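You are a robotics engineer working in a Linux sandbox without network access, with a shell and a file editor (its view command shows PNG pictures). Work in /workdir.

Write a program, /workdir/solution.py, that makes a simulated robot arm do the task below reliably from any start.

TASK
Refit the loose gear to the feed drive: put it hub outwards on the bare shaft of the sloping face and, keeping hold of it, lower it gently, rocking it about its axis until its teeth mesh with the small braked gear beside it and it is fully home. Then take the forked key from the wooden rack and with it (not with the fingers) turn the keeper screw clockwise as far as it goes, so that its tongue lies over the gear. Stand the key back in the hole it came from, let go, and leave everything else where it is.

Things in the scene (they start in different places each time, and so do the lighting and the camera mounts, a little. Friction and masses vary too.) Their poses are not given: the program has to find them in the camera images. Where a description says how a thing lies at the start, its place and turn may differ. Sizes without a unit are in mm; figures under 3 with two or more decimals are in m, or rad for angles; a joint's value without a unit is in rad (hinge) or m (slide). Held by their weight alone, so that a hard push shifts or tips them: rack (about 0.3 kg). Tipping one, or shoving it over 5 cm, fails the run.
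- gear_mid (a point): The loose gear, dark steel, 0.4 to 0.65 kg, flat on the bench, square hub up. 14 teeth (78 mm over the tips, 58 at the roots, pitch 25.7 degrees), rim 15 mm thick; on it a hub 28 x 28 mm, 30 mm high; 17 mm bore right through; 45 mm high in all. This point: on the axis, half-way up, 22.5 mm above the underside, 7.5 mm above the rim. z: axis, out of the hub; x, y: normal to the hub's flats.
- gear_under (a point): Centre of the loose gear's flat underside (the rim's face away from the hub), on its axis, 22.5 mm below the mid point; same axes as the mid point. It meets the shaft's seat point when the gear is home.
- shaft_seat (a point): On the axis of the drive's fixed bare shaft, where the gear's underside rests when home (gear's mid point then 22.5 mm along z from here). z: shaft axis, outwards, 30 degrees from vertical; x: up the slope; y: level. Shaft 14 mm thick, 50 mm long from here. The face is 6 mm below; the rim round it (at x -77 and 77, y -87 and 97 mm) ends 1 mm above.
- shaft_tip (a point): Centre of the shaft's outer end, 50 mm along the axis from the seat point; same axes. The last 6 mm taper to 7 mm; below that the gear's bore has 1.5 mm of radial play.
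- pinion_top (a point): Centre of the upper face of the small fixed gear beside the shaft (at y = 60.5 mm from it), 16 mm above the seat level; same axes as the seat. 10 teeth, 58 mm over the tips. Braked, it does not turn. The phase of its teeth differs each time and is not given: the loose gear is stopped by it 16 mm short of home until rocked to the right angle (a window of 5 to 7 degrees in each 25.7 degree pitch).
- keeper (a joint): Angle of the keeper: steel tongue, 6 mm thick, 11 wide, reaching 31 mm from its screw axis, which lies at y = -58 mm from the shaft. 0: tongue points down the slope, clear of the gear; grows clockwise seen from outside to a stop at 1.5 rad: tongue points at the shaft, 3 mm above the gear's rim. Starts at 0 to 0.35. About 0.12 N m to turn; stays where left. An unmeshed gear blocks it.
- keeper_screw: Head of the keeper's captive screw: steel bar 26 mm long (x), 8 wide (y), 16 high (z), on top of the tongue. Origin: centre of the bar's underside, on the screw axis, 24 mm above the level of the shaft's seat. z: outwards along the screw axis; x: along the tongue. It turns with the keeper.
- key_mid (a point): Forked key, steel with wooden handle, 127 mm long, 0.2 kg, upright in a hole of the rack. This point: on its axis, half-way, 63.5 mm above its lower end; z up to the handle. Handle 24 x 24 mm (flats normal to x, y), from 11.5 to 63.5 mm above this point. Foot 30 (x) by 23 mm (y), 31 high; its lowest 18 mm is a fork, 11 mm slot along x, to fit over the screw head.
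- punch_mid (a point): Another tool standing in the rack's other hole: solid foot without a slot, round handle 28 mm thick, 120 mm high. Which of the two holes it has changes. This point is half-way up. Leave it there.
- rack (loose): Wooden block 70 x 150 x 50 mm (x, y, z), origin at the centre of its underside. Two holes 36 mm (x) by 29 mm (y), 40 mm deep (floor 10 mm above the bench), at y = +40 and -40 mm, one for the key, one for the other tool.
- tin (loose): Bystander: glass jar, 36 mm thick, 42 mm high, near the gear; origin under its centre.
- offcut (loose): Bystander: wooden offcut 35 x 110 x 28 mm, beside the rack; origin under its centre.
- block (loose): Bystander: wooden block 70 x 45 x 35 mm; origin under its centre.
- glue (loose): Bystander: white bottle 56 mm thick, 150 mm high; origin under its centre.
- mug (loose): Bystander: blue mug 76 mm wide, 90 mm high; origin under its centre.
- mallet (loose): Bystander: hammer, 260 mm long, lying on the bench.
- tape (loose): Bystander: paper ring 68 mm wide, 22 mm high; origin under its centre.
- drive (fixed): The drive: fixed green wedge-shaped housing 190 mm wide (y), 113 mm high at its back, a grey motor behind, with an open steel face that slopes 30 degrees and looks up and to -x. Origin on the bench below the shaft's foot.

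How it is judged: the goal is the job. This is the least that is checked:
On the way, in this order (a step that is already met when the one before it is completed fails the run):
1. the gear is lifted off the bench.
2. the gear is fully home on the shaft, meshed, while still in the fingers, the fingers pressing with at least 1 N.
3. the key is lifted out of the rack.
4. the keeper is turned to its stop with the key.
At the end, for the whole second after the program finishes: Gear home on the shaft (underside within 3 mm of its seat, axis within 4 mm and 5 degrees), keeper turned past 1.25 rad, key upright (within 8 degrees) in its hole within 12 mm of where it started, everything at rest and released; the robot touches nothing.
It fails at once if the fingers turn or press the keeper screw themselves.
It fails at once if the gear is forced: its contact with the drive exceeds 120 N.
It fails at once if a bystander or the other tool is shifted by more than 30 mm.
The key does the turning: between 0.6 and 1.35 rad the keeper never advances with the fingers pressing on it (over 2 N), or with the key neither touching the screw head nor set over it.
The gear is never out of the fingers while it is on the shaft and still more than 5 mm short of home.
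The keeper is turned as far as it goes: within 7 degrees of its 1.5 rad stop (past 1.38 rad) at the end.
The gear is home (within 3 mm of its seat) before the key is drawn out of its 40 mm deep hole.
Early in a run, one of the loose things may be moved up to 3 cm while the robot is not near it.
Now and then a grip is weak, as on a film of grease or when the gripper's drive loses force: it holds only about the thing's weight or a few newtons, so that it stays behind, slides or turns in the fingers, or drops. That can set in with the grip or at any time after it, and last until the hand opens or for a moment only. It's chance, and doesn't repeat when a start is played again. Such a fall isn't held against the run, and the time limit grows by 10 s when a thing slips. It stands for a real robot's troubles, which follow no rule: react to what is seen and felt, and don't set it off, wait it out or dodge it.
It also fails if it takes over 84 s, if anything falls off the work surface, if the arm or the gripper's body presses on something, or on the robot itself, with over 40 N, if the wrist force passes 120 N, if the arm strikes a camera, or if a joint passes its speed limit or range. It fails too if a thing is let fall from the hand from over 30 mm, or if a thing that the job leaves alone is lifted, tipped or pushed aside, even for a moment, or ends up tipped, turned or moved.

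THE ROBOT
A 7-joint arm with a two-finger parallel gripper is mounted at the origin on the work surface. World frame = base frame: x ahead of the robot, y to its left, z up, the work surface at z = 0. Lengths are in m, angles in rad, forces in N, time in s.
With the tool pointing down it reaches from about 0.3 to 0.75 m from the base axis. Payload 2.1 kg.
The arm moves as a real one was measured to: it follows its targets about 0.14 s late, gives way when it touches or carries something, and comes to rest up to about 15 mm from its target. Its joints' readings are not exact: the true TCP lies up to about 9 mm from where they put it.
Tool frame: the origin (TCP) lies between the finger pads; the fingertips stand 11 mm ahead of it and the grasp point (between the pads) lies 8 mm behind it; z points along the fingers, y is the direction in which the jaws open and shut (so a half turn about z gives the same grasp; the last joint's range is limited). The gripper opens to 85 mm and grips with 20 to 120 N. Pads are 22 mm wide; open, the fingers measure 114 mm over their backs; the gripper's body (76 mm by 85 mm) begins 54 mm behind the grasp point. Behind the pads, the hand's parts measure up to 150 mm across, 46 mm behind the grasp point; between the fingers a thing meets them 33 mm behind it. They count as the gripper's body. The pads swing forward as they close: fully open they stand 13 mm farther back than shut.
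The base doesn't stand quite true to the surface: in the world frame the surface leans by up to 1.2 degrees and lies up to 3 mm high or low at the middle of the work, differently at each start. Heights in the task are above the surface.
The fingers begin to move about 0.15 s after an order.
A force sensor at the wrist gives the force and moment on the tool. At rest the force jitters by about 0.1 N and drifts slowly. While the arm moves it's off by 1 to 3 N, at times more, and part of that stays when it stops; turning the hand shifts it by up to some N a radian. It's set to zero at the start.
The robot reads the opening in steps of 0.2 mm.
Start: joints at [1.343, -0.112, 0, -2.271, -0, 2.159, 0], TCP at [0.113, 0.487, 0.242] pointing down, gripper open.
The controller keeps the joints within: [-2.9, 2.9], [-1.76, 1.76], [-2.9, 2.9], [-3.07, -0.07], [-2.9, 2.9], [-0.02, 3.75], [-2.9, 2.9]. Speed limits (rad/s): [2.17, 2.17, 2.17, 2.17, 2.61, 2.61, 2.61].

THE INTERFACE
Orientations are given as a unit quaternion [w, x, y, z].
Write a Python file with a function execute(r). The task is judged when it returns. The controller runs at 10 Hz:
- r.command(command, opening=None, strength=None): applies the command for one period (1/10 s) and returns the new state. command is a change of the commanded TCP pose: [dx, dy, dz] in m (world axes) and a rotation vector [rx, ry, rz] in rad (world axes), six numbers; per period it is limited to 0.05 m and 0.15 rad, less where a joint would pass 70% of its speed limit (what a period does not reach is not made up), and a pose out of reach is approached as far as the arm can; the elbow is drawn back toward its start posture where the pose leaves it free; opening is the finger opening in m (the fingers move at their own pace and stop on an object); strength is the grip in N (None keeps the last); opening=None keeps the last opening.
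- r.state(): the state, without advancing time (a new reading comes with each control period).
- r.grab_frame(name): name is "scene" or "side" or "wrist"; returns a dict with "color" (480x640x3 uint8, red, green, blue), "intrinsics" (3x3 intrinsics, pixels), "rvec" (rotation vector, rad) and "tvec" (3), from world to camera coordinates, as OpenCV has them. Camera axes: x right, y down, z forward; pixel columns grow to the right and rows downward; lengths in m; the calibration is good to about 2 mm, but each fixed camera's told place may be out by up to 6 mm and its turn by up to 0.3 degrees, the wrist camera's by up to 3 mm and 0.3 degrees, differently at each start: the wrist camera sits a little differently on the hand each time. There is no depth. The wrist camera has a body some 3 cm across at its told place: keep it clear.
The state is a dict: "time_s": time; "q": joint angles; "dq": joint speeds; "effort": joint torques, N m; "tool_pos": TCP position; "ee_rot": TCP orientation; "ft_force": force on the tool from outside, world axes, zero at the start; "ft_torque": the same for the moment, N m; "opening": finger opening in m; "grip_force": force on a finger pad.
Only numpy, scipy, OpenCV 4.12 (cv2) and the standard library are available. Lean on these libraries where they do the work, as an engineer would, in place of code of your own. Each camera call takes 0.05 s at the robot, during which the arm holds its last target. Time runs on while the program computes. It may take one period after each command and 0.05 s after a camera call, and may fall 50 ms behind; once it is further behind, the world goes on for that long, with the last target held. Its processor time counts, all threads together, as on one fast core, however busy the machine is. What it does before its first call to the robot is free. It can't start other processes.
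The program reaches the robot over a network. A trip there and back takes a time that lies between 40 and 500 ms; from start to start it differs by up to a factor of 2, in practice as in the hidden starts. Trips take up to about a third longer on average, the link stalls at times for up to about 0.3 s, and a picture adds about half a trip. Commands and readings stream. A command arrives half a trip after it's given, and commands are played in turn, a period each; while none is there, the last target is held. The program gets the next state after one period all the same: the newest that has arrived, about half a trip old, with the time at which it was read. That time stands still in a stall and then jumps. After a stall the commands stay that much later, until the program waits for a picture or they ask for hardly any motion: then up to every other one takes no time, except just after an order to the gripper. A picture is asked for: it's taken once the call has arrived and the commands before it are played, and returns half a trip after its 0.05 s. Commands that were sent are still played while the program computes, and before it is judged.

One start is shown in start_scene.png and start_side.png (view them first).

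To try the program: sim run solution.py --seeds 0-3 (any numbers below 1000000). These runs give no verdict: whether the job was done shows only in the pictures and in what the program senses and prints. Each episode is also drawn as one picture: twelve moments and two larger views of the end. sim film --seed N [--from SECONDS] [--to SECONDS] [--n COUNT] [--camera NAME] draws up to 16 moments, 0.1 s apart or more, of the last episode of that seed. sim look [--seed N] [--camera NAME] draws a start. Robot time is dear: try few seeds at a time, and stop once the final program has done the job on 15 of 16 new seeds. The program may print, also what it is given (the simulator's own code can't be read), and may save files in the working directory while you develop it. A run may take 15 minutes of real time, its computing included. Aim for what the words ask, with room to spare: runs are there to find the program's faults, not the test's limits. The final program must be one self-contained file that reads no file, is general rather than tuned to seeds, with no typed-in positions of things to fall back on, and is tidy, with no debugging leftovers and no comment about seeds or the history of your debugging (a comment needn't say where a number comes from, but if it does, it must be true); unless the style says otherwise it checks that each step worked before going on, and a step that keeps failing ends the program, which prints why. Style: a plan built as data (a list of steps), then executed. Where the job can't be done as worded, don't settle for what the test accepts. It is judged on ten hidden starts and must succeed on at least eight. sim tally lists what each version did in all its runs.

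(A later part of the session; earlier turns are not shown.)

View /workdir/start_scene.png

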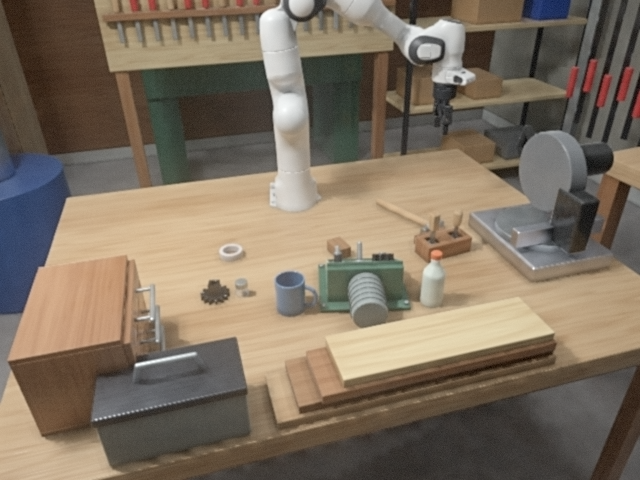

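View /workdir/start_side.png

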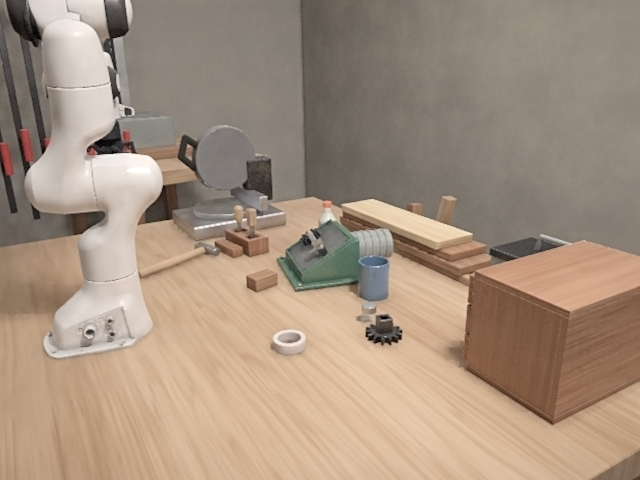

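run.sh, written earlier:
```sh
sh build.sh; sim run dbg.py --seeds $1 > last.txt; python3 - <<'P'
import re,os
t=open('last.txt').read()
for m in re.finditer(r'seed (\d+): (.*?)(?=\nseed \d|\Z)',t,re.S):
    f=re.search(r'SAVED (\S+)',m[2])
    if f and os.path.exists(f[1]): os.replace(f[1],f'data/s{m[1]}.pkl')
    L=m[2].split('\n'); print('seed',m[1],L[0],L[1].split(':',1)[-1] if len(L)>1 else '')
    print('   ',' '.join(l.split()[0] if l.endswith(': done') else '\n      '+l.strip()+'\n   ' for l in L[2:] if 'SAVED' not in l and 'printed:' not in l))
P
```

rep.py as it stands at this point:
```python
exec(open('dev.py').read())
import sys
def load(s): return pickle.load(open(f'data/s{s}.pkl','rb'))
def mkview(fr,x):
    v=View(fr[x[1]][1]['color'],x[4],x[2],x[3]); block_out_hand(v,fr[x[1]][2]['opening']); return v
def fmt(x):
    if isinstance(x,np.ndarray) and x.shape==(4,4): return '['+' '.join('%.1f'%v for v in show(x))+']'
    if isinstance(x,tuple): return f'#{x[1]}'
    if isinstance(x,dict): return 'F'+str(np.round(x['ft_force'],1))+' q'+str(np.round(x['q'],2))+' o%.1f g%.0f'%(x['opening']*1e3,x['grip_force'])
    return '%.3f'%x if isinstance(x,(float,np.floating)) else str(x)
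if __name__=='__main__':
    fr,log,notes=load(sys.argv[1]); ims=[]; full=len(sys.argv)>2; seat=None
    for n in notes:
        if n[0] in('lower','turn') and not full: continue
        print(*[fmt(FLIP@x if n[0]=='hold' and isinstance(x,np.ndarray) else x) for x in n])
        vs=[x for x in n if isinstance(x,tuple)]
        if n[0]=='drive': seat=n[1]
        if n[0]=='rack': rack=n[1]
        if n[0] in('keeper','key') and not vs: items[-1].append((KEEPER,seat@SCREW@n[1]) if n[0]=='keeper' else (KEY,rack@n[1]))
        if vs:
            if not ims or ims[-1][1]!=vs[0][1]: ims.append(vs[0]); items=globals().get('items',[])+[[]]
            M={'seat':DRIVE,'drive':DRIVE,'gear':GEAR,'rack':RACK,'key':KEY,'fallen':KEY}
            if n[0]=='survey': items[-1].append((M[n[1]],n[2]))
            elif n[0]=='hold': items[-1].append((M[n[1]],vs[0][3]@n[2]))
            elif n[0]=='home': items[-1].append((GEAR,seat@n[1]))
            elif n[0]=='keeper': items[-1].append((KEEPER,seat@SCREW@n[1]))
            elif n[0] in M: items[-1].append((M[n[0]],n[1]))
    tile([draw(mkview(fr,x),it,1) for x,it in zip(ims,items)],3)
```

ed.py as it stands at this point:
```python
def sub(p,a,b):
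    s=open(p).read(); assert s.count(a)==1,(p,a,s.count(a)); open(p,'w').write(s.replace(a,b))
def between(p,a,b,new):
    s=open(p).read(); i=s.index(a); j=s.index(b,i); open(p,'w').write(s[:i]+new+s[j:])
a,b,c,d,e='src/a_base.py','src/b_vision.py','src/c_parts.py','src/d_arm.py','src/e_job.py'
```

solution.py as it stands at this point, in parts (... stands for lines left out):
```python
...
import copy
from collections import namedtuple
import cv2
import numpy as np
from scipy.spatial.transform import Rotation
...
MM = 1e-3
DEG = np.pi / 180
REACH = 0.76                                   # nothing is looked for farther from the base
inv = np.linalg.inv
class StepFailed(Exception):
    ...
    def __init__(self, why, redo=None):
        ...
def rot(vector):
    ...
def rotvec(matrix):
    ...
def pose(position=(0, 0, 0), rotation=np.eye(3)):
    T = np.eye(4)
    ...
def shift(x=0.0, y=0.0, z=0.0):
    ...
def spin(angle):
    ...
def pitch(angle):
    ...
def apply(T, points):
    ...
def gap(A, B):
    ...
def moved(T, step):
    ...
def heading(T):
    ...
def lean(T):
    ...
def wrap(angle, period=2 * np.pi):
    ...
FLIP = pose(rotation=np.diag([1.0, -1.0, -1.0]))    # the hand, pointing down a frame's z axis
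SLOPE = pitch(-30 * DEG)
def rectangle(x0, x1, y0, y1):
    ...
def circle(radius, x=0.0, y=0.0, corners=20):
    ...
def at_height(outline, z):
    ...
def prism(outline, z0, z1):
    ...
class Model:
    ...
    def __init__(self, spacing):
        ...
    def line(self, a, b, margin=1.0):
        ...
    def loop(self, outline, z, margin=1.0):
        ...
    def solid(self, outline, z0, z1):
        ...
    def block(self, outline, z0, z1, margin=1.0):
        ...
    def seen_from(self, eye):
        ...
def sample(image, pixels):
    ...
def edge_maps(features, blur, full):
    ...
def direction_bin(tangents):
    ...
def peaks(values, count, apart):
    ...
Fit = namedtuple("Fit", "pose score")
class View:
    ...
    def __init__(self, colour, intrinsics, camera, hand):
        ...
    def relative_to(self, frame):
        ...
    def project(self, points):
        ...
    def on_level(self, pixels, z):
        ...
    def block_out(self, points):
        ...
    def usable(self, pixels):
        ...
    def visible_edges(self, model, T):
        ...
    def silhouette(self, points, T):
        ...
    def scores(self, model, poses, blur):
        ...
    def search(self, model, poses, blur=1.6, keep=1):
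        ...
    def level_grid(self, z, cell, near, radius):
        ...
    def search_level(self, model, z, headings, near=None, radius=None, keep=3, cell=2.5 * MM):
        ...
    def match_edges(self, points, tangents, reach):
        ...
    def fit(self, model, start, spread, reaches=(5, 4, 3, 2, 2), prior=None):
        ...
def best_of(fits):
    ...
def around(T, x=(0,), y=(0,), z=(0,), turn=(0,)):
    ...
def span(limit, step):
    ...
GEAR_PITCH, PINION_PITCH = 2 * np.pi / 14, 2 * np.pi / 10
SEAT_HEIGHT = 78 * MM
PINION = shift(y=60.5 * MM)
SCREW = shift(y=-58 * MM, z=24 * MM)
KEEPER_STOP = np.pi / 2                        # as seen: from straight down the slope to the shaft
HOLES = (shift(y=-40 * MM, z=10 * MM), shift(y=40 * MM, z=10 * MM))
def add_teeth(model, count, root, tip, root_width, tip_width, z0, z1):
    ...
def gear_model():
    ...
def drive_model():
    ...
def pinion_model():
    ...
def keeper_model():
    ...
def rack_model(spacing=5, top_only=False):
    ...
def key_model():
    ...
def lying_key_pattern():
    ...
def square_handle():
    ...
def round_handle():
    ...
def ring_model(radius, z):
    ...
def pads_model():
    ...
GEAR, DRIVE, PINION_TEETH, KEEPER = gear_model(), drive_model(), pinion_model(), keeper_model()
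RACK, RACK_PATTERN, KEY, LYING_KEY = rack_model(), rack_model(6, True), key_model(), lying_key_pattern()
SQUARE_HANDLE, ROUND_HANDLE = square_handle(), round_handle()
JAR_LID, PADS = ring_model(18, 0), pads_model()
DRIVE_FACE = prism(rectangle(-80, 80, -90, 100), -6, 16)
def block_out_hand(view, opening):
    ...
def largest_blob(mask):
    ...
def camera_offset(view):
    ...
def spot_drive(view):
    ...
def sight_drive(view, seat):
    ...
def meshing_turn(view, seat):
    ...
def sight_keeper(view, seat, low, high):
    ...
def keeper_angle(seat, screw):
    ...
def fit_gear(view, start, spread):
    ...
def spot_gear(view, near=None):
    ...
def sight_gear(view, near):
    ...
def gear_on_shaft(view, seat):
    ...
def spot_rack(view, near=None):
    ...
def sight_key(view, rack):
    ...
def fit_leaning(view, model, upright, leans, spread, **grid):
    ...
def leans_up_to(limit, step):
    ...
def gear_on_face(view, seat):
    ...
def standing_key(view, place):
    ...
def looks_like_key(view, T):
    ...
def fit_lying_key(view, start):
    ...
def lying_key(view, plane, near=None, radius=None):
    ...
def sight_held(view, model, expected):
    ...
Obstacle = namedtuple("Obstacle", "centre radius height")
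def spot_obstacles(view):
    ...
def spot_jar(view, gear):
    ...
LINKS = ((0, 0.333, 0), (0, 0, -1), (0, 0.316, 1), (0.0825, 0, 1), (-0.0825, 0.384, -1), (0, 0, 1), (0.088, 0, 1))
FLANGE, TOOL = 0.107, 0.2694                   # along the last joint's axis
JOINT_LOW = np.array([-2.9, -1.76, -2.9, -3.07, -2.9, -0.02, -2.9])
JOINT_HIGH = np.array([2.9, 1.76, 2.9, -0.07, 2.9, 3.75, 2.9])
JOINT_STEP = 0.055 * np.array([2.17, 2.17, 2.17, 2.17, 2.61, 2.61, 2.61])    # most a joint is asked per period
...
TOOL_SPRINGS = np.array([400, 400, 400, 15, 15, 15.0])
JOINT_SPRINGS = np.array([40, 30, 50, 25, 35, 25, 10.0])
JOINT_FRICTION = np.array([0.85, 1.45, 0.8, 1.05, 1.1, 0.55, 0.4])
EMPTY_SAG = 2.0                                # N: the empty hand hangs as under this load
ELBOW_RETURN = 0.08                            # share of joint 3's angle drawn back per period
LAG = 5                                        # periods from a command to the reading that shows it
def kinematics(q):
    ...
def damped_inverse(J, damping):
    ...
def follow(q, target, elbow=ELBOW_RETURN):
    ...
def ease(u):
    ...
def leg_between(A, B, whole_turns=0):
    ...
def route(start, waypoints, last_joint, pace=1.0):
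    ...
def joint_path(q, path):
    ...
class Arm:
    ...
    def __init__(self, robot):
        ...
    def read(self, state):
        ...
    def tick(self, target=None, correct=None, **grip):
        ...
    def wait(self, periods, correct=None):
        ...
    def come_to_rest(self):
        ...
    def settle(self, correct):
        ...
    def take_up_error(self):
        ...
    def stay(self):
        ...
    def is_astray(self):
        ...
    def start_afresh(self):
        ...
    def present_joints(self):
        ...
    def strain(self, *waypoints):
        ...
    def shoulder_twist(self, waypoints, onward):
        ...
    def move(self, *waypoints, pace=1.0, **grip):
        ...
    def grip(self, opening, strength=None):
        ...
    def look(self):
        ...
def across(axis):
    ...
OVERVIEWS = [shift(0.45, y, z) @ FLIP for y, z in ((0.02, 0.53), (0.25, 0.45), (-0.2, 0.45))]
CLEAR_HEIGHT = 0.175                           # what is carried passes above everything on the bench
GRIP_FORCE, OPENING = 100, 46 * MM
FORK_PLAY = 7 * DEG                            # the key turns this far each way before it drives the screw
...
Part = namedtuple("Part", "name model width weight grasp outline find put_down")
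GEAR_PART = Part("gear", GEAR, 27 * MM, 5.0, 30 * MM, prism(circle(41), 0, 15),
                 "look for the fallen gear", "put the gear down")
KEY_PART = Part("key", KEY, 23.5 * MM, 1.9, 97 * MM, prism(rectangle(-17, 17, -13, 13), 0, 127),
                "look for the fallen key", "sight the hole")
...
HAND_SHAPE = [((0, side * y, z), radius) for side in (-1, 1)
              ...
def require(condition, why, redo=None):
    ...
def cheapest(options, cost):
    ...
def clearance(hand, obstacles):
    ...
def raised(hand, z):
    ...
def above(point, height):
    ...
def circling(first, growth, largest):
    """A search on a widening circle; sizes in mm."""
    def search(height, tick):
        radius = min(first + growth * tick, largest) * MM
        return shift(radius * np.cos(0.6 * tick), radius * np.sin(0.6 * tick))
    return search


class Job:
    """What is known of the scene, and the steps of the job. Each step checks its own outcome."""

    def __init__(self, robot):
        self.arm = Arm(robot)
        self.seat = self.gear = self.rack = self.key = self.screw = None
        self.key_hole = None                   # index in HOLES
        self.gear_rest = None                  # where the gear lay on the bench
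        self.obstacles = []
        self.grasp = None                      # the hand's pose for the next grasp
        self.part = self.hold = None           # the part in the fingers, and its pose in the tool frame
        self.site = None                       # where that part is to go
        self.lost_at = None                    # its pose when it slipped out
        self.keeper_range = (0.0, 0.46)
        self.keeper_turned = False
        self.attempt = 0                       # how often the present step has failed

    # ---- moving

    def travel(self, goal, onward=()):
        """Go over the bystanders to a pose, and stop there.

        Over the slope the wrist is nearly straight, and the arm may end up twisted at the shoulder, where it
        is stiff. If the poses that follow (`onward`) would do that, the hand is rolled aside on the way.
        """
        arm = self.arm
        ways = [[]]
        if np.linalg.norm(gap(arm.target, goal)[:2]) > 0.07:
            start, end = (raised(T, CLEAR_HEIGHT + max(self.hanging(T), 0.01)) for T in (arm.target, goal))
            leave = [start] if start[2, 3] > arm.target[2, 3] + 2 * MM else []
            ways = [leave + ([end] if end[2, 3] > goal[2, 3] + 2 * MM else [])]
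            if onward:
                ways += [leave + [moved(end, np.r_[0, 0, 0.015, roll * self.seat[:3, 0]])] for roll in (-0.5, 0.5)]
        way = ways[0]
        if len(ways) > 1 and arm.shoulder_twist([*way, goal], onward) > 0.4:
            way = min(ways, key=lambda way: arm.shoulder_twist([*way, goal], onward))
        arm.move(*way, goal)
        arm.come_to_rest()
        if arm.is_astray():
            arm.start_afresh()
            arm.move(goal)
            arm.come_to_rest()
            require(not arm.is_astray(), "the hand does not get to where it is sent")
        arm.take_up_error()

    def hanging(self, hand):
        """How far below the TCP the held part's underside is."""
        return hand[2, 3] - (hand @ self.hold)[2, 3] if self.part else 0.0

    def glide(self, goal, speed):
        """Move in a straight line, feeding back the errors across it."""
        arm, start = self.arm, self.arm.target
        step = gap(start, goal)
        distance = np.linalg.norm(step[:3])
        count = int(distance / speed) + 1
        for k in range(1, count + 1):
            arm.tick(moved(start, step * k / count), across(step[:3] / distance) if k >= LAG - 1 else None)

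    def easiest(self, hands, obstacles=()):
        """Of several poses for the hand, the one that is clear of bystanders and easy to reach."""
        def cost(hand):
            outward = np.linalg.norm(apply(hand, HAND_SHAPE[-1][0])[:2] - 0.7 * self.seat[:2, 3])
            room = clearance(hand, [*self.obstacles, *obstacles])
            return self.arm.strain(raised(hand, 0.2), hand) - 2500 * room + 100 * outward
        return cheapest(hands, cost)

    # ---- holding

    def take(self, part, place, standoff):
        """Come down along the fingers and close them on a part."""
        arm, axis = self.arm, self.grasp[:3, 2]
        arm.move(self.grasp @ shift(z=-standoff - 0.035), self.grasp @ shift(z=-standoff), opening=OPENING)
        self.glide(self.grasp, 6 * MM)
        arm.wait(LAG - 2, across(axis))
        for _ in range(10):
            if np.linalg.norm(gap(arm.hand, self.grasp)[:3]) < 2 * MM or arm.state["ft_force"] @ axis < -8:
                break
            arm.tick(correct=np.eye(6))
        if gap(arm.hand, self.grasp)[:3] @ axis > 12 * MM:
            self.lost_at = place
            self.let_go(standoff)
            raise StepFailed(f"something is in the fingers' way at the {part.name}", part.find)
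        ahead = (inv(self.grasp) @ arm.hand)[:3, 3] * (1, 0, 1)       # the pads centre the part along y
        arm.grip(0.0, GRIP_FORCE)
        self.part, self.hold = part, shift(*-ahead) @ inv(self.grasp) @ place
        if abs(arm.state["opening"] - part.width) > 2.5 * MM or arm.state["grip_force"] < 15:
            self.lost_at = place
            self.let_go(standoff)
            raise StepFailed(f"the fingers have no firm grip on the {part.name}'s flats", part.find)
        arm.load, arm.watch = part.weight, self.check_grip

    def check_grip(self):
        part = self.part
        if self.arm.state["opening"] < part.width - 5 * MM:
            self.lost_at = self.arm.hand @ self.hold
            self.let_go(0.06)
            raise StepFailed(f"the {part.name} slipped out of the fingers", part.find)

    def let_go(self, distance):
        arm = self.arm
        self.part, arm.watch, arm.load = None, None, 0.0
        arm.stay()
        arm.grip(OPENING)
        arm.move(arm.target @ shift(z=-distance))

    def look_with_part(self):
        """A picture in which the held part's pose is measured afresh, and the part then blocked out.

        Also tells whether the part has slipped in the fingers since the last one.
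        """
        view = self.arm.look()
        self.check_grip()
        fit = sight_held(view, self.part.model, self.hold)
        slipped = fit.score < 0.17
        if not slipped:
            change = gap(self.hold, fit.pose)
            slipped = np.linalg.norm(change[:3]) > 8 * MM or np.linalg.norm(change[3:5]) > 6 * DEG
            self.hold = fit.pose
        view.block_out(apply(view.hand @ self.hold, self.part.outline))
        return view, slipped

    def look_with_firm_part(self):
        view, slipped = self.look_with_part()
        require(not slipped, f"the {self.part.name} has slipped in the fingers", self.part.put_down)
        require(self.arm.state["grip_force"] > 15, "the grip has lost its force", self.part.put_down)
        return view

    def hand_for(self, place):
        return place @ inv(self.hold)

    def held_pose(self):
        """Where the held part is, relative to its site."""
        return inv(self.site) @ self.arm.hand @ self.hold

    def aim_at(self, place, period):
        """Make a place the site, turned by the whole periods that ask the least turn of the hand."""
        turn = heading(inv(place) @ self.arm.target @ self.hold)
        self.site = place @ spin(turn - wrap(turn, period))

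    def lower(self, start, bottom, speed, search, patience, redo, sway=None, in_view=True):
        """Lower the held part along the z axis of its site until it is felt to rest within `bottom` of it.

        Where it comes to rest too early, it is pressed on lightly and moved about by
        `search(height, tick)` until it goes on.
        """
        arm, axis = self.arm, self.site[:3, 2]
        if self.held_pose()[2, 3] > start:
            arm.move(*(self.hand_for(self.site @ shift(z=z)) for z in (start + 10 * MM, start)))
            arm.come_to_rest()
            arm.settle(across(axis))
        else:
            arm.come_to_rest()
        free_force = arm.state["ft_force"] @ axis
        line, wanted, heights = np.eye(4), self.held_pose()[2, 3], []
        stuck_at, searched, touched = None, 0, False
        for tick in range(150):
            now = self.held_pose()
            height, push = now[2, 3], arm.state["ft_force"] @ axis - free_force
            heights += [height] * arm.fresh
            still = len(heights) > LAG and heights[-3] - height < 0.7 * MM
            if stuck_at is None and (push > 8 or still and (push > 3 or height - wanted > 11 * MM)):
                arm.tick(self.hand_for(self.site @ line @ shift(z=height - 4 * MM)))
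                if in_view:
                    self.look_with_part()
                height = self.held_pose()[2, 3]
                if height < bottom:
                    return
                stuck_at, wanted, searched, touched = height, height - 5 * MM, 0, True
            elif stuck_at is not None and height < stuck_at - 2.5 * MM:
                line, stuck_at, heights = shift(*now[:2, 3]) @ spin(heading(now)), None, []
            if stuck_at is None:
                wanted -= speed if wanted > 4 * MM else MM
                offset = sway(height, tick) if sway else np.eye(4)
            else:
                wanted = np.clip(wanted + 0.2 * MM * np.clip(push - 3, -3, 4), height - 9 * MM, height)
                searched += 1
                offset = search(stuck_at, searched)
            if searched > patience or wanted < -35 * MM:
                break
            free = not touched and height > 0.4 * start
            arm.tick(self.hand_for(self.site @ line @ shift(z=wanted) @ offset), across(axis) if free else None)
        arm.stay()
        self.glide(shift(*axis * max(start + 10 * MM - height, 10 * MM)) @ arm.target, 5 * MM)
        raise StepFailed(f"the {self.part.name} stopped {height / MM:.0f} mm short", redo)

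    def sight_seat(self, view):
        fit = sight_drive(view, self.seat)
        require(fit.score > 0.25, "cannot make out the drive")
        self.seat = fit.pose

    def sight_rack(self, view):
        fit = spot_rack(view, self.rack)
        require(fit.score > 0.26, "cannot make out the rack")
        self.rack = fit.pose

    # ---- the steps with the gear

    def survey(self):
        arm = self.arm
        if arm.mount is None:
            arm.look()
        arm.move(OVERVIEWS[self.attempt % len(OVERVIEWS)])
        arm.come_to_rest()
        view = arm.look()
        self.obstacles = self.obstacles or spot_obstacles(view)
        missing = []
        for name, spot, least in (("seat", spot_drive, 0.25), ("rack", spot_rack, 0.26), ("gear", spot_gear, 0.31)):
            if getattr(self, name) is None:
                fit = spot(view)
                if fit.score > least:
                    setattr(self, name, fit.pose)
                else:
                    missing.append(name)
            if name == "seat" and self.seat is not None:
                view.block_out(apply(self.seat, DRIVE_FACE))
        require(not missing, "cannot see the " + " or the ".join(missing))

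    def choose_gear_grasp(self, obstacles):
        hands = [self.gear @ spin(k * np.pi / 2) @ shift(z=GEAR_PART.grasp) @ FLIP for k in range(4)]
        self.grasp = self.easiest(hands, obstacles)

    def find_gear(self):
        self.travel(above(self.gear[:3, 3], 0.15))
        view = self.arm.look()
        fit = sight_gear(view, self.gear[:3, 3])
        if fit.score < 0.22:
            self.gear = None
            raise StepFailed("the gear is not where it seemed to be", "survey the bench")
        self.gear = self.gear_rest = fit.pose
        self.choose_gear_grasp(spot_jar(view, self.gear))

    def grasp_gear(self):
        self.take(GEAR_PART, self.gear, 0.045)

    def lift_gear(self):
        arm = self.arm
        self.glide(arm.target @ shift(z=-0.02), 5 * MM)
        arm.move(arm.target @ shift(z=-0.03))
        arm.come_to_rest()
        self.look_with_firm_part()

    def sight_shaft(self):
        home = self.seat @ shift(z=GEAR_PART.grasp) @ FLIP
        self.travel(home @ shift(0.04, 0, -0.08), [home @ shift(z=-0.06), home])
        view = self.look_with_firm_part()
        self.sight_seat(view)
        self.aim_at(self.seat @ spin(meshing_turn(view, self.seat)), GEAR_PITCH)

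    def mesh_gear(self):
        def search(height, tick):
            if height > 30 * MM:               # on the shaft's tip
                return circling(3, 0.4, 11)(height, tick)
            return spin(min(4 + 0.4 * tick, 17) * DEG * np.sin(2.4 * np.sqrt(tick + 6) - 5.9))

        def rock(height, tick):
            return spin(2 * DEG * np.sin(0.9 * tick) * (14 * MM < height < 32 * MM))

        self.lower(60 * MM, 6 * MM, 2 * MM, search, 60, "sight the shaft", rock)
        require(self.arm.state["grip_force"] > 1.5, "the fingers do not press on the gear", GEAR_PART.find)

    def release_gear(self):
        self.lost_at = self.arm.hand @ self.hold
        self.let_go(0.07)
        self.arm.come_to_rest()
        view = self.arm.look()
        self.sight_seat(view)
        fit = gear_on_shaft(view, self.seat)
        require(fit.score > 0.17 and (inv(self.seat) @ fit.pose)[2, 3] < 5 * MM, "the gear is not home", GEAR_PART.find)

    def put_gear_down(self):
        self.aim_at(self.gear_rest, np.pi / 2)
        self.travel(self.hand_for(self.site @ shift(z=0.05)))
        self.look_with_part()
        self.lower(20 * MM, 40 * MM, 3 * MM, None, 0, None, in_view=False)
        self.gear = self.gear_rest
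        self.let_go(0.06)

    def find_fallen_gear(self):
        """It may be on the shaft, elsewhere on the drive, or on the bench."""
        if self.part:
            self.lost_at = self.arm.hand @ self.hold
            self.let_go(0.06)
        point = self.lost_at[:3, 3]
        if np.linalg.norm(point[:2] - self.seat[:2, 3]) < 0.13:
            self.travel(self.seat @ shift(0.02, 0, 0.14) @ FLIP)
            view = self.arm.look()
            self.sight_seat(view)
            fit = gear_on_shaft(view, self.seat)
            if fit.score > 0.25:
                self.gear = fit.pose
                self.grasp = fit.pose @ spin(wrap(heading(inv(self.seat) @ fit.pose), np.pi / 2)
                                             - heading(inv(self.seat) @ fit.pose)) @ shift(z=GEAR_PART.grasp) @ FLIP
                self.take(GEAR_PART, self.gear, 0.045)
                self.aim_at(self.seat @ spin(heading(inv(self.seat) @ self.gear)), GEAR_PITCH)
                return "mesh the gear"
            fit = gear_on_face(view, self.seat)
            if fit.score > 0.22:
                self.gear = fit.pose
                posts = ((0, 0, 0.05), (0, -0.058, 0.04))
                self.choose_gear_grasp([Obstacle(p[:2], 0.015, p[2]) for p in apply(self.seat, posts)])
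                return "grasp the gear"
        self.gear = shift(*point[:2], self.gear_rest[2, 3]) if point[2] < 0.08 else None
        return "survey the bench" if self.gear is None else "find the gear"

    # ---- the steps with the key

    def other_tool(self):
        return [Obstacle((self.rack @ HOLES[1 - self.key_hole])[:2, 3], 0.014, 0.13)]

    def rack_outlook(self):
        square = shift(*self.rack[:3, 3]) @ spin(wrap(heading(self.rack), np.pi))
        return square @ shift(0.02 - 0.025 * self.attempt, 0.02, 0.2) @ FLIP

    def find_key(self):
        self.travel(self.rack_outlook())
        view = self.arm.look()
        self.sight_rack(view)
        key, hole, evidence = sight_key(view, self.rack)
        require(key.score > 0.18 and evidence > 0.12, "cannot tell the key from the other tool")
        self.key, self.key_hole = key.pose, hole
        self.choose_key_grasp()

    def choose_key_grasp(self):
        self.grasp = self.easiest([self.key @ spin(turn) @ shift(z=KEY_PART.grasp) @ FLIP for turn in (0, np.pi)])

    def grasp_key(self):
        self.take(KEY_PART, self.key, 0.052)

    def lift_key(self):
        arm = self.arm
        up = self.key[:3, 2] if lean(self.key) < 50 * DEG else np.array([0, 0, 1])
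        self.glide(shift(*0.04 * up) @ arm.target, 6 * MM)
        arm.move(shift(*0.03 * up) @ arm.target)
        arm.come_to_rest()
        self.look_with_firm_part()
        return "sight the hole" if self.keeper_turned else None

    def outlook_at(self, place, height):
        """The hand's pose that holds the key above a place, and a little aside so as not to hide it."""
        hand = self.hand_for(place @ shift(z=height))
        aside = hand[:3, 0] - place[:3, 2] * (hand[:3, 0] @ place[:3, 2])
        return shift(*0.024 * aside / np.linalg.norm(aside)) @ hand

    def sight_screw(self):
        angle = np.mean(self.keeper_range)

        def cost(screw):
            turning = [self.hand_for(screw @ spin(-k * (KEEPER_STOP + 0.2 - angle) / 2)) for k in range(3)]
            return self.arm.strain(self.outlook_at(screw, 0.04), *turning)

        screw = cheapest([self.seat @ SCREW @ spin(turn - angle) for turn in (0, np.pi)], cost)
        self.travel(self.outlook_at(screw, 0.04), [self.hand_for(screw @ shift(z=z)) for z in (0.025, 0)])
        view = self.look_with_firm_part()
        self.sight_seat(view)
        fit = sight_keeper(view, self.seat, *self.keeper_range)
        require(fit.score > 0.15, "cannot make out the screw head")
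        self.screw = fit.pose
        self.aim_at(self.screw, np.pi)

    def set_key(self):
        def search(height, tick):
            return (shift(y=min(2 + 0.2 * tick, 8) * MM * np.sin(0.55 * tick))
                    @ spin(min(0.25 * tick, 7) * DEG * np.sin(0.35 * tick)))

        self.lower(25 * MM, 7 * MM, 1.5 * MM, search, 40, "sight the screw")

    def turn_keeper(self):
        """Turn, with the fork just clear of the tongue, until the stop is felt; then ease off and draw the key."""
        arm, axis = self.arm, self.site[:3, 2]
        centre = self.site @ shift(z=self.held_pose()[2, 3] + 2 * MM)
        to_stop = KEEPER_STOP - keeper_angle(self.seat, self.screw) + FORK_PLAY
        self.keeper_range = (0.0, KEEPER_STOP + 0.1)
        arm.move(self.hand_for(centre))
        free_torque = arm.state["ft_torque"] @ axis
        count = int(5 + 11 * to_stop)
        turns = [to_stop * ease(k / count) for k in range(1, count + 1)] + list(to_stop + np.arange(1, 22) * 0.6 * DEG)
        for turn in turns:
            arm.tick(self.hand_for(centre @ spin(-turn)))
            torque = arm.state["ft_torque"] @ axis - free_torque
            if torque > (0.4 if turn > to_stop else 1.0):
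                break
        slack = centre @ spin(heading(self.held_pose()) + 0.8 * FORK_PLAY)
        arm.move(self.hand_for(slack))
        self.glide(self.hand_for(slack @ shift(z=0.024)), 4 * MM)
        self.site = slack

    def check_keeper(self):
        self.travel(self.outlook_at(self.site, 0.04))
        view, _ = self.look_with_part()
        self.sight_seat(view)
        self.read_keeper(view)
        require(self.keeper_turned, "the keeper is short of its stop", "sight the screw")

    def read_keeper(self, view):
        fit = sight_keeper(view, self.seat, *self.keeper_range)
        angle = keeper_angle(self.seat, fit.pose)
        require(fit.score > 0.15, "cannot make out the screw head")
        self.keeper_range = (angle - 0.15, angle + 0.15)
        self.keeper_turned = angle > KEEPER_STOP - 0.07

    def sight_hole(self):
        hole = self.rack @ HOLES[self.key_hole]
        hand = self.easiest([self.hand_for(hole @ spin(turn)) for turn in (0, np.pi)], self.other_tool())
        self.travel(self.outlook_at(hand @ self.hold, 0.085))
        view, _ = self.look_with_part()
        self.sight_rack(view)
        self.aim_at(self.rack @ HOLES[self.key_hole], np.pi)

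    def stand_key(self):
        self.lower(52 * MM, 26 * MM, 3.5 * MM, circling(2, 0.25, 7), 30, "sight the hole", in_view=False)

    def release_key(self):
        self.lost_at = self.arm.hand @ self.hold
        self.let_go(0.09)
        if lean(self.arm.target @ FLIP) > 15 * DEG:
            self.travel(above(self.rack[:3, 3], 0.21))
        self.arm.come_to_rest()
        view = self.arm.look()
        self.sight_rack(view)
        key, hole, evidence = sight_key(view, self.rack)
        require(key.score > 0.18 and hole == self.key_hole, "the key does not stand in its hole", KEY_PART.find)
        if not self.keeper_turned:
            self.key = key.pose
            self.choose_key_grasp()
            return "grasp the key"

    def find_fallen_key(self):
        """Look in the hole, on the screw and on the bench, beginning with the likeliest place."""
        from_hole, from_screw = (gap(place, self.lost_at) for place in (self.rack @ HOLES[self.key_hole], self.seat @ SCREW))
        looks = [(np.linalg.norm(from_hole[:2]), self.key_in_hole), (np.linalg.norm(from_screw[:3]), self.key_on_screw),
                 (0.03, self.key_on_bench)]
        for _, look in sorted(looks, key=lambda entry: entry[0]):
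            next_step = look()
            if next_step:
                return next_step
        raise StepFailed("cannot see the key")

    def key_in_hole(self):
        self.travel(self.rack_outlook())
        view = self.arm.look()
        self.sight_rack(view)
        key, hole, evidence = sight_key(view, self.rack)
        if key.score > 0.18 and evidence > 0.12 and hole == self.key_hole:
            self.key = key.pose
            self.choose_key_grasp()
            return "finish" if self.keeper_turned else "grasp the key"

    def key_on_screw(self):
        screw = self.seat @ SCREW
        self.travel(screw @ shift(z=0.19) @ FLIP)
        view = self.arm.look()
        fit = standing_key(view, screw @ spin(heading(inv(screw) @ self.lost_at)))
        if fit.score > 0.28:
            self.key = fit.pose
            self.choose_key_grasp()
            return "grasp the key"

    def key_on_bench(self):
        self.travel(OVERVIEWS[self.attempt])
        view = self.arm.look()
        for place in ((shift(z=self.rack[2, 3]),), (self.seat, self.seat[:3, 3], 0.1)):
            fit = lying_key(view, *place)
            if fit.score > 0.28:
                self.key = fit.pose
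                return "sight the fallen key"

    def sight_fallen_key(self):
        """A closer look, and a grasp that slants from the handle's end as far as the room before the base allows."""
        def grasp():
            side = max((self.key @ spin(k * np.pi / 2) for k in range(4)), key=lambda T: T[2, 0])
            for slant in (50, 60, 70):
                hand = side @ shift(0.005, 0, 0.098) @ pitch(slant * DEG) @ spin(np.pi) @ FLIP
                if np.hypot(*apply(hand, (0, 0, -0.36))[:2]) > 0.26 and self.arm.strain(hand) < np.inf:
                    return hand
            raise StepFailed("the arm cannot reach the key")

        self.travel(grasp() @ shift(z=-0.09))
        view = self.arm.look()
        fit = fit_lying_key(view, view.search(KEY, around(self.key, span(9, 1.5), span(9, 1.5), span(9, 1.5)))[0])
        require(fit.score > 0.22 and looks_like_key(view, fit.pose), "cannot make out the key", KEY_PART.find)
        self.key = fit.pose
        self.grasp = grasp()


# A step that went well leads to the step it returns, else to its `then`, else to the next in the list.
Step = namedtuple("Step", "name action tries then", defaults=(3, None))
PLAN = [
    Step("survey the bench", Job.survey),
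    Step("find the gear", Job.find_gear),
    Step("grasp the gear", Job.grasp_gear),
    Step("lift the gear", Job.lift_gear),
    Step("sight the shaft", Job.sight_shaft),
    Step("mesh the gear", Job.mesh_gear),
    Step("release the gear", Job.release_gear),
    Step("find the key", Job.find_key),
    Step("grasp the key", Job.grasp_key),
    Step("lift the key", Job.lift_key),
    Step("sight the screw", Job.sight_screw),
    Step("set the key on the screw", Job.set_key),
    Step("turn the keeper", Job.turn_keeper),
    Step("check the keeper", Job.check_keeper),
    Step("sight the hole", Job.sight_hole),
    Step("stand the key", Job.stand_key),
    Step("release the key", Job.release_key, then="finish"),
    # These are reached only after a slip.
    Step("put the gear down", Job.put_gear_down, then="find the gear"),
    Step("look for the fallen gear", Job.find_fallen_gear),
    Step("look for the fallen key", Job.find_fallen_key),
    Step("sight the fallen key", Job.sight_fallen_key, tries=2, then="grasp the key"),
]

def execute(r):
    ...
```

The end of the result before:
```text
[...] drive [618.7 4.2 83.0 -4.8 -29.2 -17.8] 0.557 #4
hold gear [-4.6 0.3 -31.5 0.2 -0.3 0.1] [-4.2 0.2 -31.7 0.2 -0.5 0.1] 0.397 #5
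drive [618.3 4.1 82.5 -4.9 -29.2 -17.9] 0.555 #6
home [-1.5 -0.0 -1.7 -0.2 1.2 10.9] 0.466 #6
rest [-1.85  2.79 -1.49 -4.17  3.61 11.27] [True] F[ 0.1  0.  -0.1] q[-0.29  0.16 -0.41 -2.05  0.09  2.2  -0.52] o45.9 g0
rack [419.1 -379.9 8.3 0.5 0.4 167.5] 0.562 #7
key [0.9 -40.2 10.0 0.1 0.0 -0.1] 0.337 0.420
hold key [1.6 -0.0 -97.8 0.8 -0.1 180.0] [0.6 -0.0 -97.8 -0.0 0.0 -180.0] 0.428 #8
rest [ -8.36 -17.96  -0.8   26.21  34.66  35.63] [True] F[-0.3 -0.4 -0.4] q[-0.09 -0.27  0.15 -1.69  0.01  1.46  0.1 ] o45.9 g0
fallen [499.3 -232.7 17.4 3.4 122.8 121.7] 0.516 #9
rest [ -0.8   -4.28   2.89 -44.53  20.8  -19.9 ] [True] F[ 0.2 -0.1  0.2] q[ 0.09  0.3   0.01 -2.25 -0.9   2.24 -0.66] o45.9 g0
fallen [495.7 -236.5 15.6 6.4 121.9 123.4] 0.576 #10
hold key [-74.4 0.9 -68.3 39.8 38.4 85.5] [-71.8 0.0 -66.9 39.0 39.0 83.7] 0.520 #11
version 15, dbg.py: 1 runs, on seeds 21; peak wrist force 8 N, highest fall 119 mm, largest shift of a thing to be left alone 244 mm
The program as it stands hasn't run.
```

```bash
cd /workdir && cp data/s21.pkl data/s821.pkl; cat > t9.py <<'P'
exec(open('rep.py').read().split("if __name__")[0]); exec(open('src/d_arm.py').read()); exec(open('src/e_job.py').read())
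fr,log,notes=load(821); seat=[n[1] for n in notes if n[0]=='drive'][-1]; hold=[n[2] for n in notes if n[0]=='hold'][-1]; rack=[n[1] for n in notes if n[0]=='rack'][-1]
class R:
    def state(s): return log[-1][2]
j=Job(R()); j.hold=hold; j.seat=seat; arm=j.arm; angle=.23
print(show(inv(hold)@FLIP))
for turn in (0,np.pi):
    screw=seat@SCREW@spin(turn-angle)
    w=[j.outlook_at(screw,.04)]+[j.hand_for(screw @ spin(-k * (KEEPER_STOP + 0.2 - angle) / 2)) for k in range(3)]
    q=arm.present_joints(); p=route(arm.target,w,q[6]); J=joint_path(q,p); print(turn,arm.strain(*w)); print(np.c_[J[1::6],[np.abs(gap(kinematics(a)[0],b)).max() for a,b in zip(J[1::6],p[::6])]]); print([x[:3,2] for x in w])
for turn in (0,np.pi):
    h=j.hand_for(rack@HOLES[0]@spin(turn)); print(arm.strain(raised(h,.2),h),h[:3,2])
P
python3 t9.py
```

```text
[ -0.68   4.31 100.89 -39.83 -38.41 -85.54]
0 inf
[[ 0.17  0.29 -0.2  -2.25 -0.87  2.27 -0.79  0.  ]
 [ 0.13  0.27 -0.13 -2.24 -0.87  2.21 -1.04  0.  ]
 [ 0.12  0.24 -0.04 -2.22 -0.86  2.1  -1.55  0.  ]
 [ 0.12  0.21  0.03 -2.18 -0.83  1.97 -2.18  0.  ]
 [ 0.15  0.19  0.07 -2.13 -0.82  1.85 -2.77  0.  ]
 [ 0.17  0.19  0.09 -2.09 -0.8   1.77 -3.17  0.  ]
 [ 0.2   0.31  0.07 -1.97 -0.79  1.77 -3.23  0.  ]
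 [ 0.1   0.35  0.03 -1.8  -0.41  1.74 -3.13  0.  ]
 [-0.07  0.32 -0.02 -1.81  0.06  1.8  -2.95  0.  ]]
[array([-0.1 , -0.75, -0.66]), array([-0.1 , -0.75, -0.66]), array([-0.37, -0.29, -0.88]), array([-0.26,  0.27, -0.93])]
3.141592653589793 inf
[[ 0.17  0.29 -0.2  -2.26 -0.87  2.28 -0.78  0.  ]
 [ 0.06  0.09 -0.18 -2.45 -0.86  2.61 -0.77  0.  ]
 [ 0.52 -0.1  -0.57 -2.68  0.67  3.13 -2.03  0.  ]
 [ 0.82 -0.28 -0.97 -2.59  1.62  2.75 -2.94  0.  ]
 [ 0.63 -0.07 -0.94 -2.57  1.74  2.35 -3.02  0.  ]
 [ 0.47 -0.08 -0.7  -2.69  2.43  2.37 -3.24  0.  ]
 [ 0.46 -0.05 -0.42 -2.77  3.48  2.19 -3.36  0.  ]
 [ 0.47  0.03 -0.25 -2.71  3.96  2.06 -3.32  0.  ]]
[array([ 0.7 ,  0.54, -0.46]), array([ 0.7 ,  0.54, -0.46]), array([ 0.97,  0.09, -0.24]), array([ 0.86, -0.47, -0.19])]
26.0 [ 0.19  0.74 -0.65]
50.0 [-0.2  -0.74 -0.64]
```

```bash
cd /workdir && python3 - <<'P'
exec(open('ed.py').read())
between(e,"    def lift_key(self)","    def outlook_at",'''    def lift_key(self):
        """A key that was picked up lying is held aslant: it goes to its hole first, to be taken afresh."""
        arm, lying = self.arm, lean(self.key) > 50 * DEG
        up = np.array([0, 0, 1]) if lying else self.key[:3, 2]
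        self.glide(shift(*0.04 * up) @ arm.target, 6 * MM)
        arm.move(shift(*0.03 * up) @ arm.target)
        arm.come_to_rest()
        self.look_with_firm_part()
        return "sight the hole" if lying or self.keeper_turned else None

''')
sub(e,'''        ahead = (inv(self.grasp) @ arm.hand)[:3, 3] * (1, 0, 1)       # the pads centre the part along y
        arm.grip(0.0, GRIP_FORCE)
''','''        arm.grip(0.0, GRIP_FORCE)
        ahead = (inv(self.grasp) @ arm.hand)[:3, 3] * (1, 0, 1)       # the pads centre the part along y
''')
sub(e,'''            self.travel(above(self.rack[:3, 3], 0.21))''','''            self.travel(self.rack_outlook())''')
P
DROPS='[["sight the screw",13]]' sh run.sh 21; python3 rep.py 21 | tail -32;  sim tally | tail -2
```

```text
seed 21 ran (47.28 s, 3.48 s of it while the program computed)  {'wrist_N': 29.01, 'joint_speed': 0.55}
    3.2 6.5 9.5 11.5 14.7 21.3 23.4 26.3 29.0 30.8 
      0.0 s HARNESS drop in sight the screw
    
      34.7 s  sight the screw: the key slipped out of the fingers
    
      36.7 s  look for the fallen key: done
    
      40.8 s  sight the fallen key: done
    43.9 45.7 
      45.7 s  sight the hole: the arm cannot reach it
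    
      45.7 s  sight the hole: the arm cannot reach it
    
      45.7 s  sight the hole: the arm cannot reach it
    
      giving up: the step 'sight the hole' keeps failing
   
survey seat [619.7 7.1 82.8 -4.7 -28.6 -18.0] 0.496 #1
survey rack [420.5 -375.4 1.3 0.4 0.4 167.9] 0.544 #1
survey gear [471.4 412.6 -4.8 0.0 0.6 8.7] 0.527 #1
rest [-1.28 -0.94  4.33 -0.53  0.69  0.57] [True] F[-0.2 -0.2 -0.1] q[ 0.65  0.41  0.07 -1.83 -0.03  2.24  0.37] o85.5 g0
gear [468.3 407.5 -0.8 -0.2 1.2 34.0] 0.421 #2
hold gear [-4.3 0.1 -32.3 -0.0 -0.2 0.6] [-4.5 0.0 -32.9 -0.0 0.0 0.0] 0.510 #3
rest [ 1.56 -1.77  2.    5.41 -4.34 -2.88] [True, False, False] F[ 0.2 -0.  -6.3] q[ 0.29  0.05 -0.27 -2.38 -0.59  2.86  0.87] o26.3 g100
hold gear [-4.3 0.1 -32.0 0.1 -0.4 0.3] [-4.3 0.1 -32.3 -0.0 -0.2 0.6] 0.517 #4
drive [618.7 4.2 83.0 -4.9 -29.2 -17.9] 0.562 #4
hold gear [-4.3 0.1 -32.2 0.3 0.0 0.6] [-4.3 0.1 -32.0 0.1 -0.4 0.3] 0.405 #5
drive [618.3 4.0 82.6 -4.9 -29.2 -17.8] 0.563 #6
home [-1.6 0.4 -1.8 -0.2 1.3 10.2] 0.480 #6
rest [-1.76  2.8  -1.69 -4.25  4.1  10.2 ] [True] F[0.2 0.  0.4] q[-0.29  0.16 -0.41 -2.05  0.09  2.2  -0.52] o45.9 g0
rack [419.2 -379.9 8.4 0.2 0.5 167.5] 0.574 #7
key [0.8 -40.1 10.0 0.1 -0.0 -0.1] 0.345 0.430
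hold key [1.0 -0.1 -96.3 -0.7 0.0 -179.8] [0.5 0.0 -95.8 -0.0 -0.0 -180.0] 0.430 #8
rest [ -8.48 -18.02  -0.56  25.29  32.76  34.85] [True] F[ 0.1 -0.2  0.2] q[-0.09 -0.27  0.15 -1.69  0.01  1.45  0.1 ] o45.9 g0
fallen [482.6 -233.6 18.6 -70.8 70.0 56.6] 0.492 #9
rest [ -3.27  -4.35   2.96 -42.54  20.6  -23.2 ] [True] F[0.1 0.1 0.3] q[ 0.09  0.29  0.04 -2.32 -1.03  2.23 -0.46] o45.9 g0
fallen [476.8 -239.7 16.2 -68.3 73.2 58.3] 0.424 #10
hold key [-71.3 -2.3 -74.2 0.8 49.9 2.2] [-71.0 0.0 -74.1 0.0 50.0 0.0] 0.410 #11
version 16, dbg.py: 1 runs, on seeds 21; peak wrist force 29 N, highest fall 118 mm, largest shift of a thing to be left alone 237 mm
The program as it stands hasn't run.
```

```bash
cd /workdir && cp data/s21.pkl data/s721.pkl; cat > t9.py <<'P'
exec(open('rep.py').read().split("if __name__")[0]); exec(open('src/d_arm.py').read()); exec(open('src/e_job.py').read())
fr,log,notes=load(721); seat=[n[1] for n in notes if n[0]=='drive'][-1]; hold=[n[2] for n in notes if n[0]=='hold'][-1]; rack=[n[1] for n in notes if n[0]=='rack'][-1]
class R:
    def state(s): return log[-1][2]
j=Job(R()); j.hold=hold; j.seat=seat; arm=j.arm; angle=.23
for turn in (0,np.pi):
    h=j.hand_for(rack@HOLES[0]@spin(turn)); w=[raised(h,.2),h]; print(arm.strain(*w),h[:3,2])
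    q=arm.present_joints(); p=route(arm.target,w,q[6]); J=joint_path(q,p); print(np.c_[J[1::3],[np.abs(gap(kinematics(a)[0],b)).max() for a,b in zip(J[1::3],p[::3])]])
P
python3 t9.py
```

```text
inf [-0.74  0.19 -0.64]
[[ 0.21  0.31 -0.22 -2.3  -0.98  2.26 -0.63  0.  ]
 [ 0.15  0.3  -0.19 -2.28 -0.93  2.24 -0.78  0.  ]
 [ 0.07  0.29 -0.16 -2.24 -0.82  2.2  -1.07  0.  ]
 [-0.03  0.29 -0.13 -2.17 -0.67  2.12 -1.45  0.  ]
 [-0.13  0.33 -0.1  -2.05 -0.53  1.99 -1.87  0.  ]
 [-0.23  0.39 -0.07 -1.88 -0.42  1.82 -2.28  0.  ]
 [-0.33  0.49 -0.05 -1.68 -0.34  1.62 -2.66  0.  ]
 [-0.42  0.61 -0.03 -1.46 -0.29  1.42 -2.98  0.  ]
 [-0.48  0.74 -0.01 -1.23 -0.27  1.23 -3.23  0.  ]
 [-0.53  0.85 -0.   -1.03 -0.26  1.08 -3.4   0.  ]
 [-0.54  0.92  0.   -0.98 -0.26  1.07 -3.44  0.  ]
 [-0.55  0.97  0.01 -1.02 -0.25  1.15 -3.42  0.  ]]
inf [ 0.74 -0.2  -0.65]
[[ 0.21  0.31 -0.22 -2.3  -0.99  2.27 -0.61  0.  ]
 [ 0.18  0.26 -0.22 -2.35 -1.04  2.31 -0.51  0.  ]
 [ 0.13  0.19 -0.24 -2.42 -1.15  2.41 -0.32  0.  ]
 [ 0.05  0.1  -0.28 -2.51 -1.32  2.55 -0.05  0.  ]
 [-0.06  0.02 -0.32 -2.56 -1.55  2.72  0.28  0.  ]
 [-0.18 -0.02 -0.37 -2.56 -1.87  2.92  0.72  0.  ]
 [-0.25 -0.01 -0.39 -2.45 -2.49  3.11  1.54  0.  ]
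 [-0.19 -0.04 -0.34 -2.43 -3.63  3.11  3.02  0.  ]
 [-0.18 -0.1  -0.41 -2.52 -4.09  2.99  3.64  0.  ]
 [-0.23 -0.13 -0.43 -2.55 -4.29  2.88  3.92  0.  ]
 [-0.3  -0.06 -0.41 -2.55 -4.25  2.78  3.9   0.  ]
 [-0.36  0.07 -0.37 -2.54 -4.09  2.68  3.74  0.  ]]
```

```bash
cd /workdir && python3 - <<'P'
exec(open('ed.py').read())
sub(e,'''        """A key that was picked up lying is held aslant: it goes to its hole first, to be taken afresh."""
''','')
sub(e,'''        return "sight the hole" if lying or self.keeper_turned else None
''','''        if lying:
            return "stand the key on the bench"
        return "sight the hole" if self.keeper_turned else "sight the screw"
''')
sub(e,'''        if lean(self.arm.target @ FLIP) > 15 * DEG:
            self.travel(self.rack_outlook())
''','')
between(e,"    def key_on_screw(self)","    def key_on_bench",'''    def key_on_screw(self):
        screw = self.seat @ SCREW
        return self.key_standing_at(screw @ spin(heading(inv(screw) @ self.lost_at)))

    def key_standing_at(self, place):
        self.travel(self.easiest([place @ spin(turn) @ shift(0.015, 0, 0.18) @ FLIP for turn in (0, np.pi)]))
        view = self.arm.look()
        fit = standing_key(view, place)
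        note("fallen", fit.pose, fit.score, view)
        if fit.score > 0.28:
            self.key = fit.pose
            self.choose_key_grasp()
            return "grasp the key"

''')
sub(e,'''        self.grasp = grasp()

''','''        self.grasp = grasp()

    def stand_key_on_bench(self):
        """A key picked up lying is held aslant. Stand it where there is room, to be taken afresh from above."""
        point = apply(self.key, (0, 0, 0.04)) if self.key[2, 3] < 0.04 else self.gear_rest[:3, 3]
        spot = shift(*point[:2], self.rack[2, 3])
        fixtures = [Obstacle(self.seat[:2, 3], 0.11, 0.13), *self.other_tool()]
        self.site = self.easiest([self.hand_for(spot @ spin(k * 30 * DEG)) for k in range(12)], fixtures) @ self.hold
        self.travel(self.hand_for(self.site @ shift(z=0.025)))
        self.lower(30 * MM, 30 * MM, 3 * MM, None, 0, None, in_view=False)
        self.lost_at = self.arm.hand @ self.hold
        self.let_go(0.06)
        self.arm.move(raised(self.arm.target, 0.19))
        require(self.key_standing_at(shift(*self.lost_at[:2, 3], spot[2, 3]) @ spin(heading(self.lost_at))),
                "the key does not stand", KEY_PART.find)

''')
sub(e,'''then="grasp the key"),
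]''','''then="grasp the key"),
    Step("stand the key on the bench", Job.stand_key_on_bench, tries=2, then="grasp the key"),
]''')
P
DROPS='[["sight the screw",13]]' sh run.sh 21; python3 rep.py 21 | tail -22;  sim tally | tail -2
```

```text
seed 21 ran (91.01 s, 4.53 s of it while the program computed)  {'wrist_N': 8.19, 'joint_speed': 0.71}
    3.3 6.5 9.4 11.3 14.5 20.9 23.1 26.2 28.8 30.7 
      0.0 s HARNESS drop in sight the screw
    
      34.4 s  sight the screw: the key slipped out of the fingers
    
      36.4 s  look for the fallen key: done
    
      40.8 s  sight the fallen key: done
    43.5 45.5 59.7 62.6 64.6 68.7 73.7 77.8 78.9 83.1 87.2 89.5 
      the gear is home, the keeper is at its stop and the key stands in its hole
   
fallen [500.8 -124.9 16.9 40.5 -102.0 -100.2] 0.582 #9
rest [ 0.38  1.37  0.06  1.78 -1.12  5.55] [True] F[0.  0.1 0.2] q[-0.13 -0.13  0.28 -2.85 -1.61  2.6  -0.69] o45.9 g0
fallen [499.1 -128.3 14.5 40.7 -101.2 -101.8] 0.538 #10
hold key [-73.6 1.2 -66.8 39.6 38.5 84.1] [-72.0 0.0 -66.3 39.0 39.0 83.7] 0.576 #11
rest [  -1.48   -5.28    1.19  224.85   81.76 -144.08] [True] F[ 0.1  0.2 -1.6] q[ 0.17  0.3  -0.66 -2.16  0.77  1.89 -2.68] o22.1 g98
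rest [-0.88  0.05 -0.85  3.73 -9.45 -7.51] [True] F[ 0.5 -0.4  0.3] q[-0.42 -0.04  0.22 -2.34  0.    2.29 -0.22] o45.9 g0
fallen [478.9 -95.0 9.4 19.1 2.7 -174.1] 0.476 #12
hold key [-3.9 -0.1 -97.1 0.3 -0.1 179.1] [-1.5 -0.0 -96.7 0.0 -0.0 -180.0] 0.346 #13
rest [ 1.1   1.37  0.6  -5.27 -5.18 -0.45] [False, True, False] F[ 0.3 -0.  -2.3] q[-0.27 -0.19  0.2  -2.58 -0.33  2.88  0.77] o22.1 g98
hold key [-4.1 -0.2 -97.2 0.3 -0.4 178.9] [-3.9 -0.1 -97.1 0.3 -0.1 179.1] 0.300 #14
drive [619.3 4.2 83.5 -5.0 -29.4 -17.9] 0.542 #14
keeper [0.6 0.4 -0.0 -0.0 -0.0 164.2] 0.619 0.277
hold key [-4.6 -0.4 -97.1 0.5 0.6 178.2] [-4.1 -0.2 -97.2 0.3 -0.4 178.9] 0.281 #15
rest [ 1.55  2.45 -2.3   4.89  4.75  1.08] [True] F[ 0.5  0.1 -1.8] q[-0.3  -0.28  0.19 -2.69 -0.34  2.93  2.12] o22.1 g98
hold key [-2.5 -0.7 -97.5 0.5 0.7 177.3] [-4.6 -0.4 -97.1 0.5 0.6 178.2] 0.272 #16
drive [620.6 3.5 83.2 -5.5 -29.3 -18.2] 0.563 #16
keeper [0.2 -0.9 0.0 0.0 0.0 91.1] 0.580 1.551 #16
rest [-0.13 -0.84  7.15 14.15 -8.29  0.28] [True] F[ 0.2 -0.3 -1.2] q[-0.35  0.15 -0.3  -2.08  0.04  2.23 -0.5 ] o22.1 g98
hold key [-7.4 -0.4 -97.7 0.7 0.4 177.5] [-2.5 -0.7 -97.5 0.5 0.7 177.3] 0.360 #17
rack [420.3 -380.0 8.3 -1.4 0.4 167.6] 0.516 #17
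rack [419.9 -380.0 8.2 0.0 0.5 167.2] 0.516 #18
end [1.5 -2.1 -0.0 0.2 0.0 -0.1] 0.318 0.380
version 17, dbg.py: 1 runs, on seeds 21; peak wrist force 8 N, highest fall 131 mm, largest shift of a thing to be left alone 2 mm
The program as it stands hasn't run.
```

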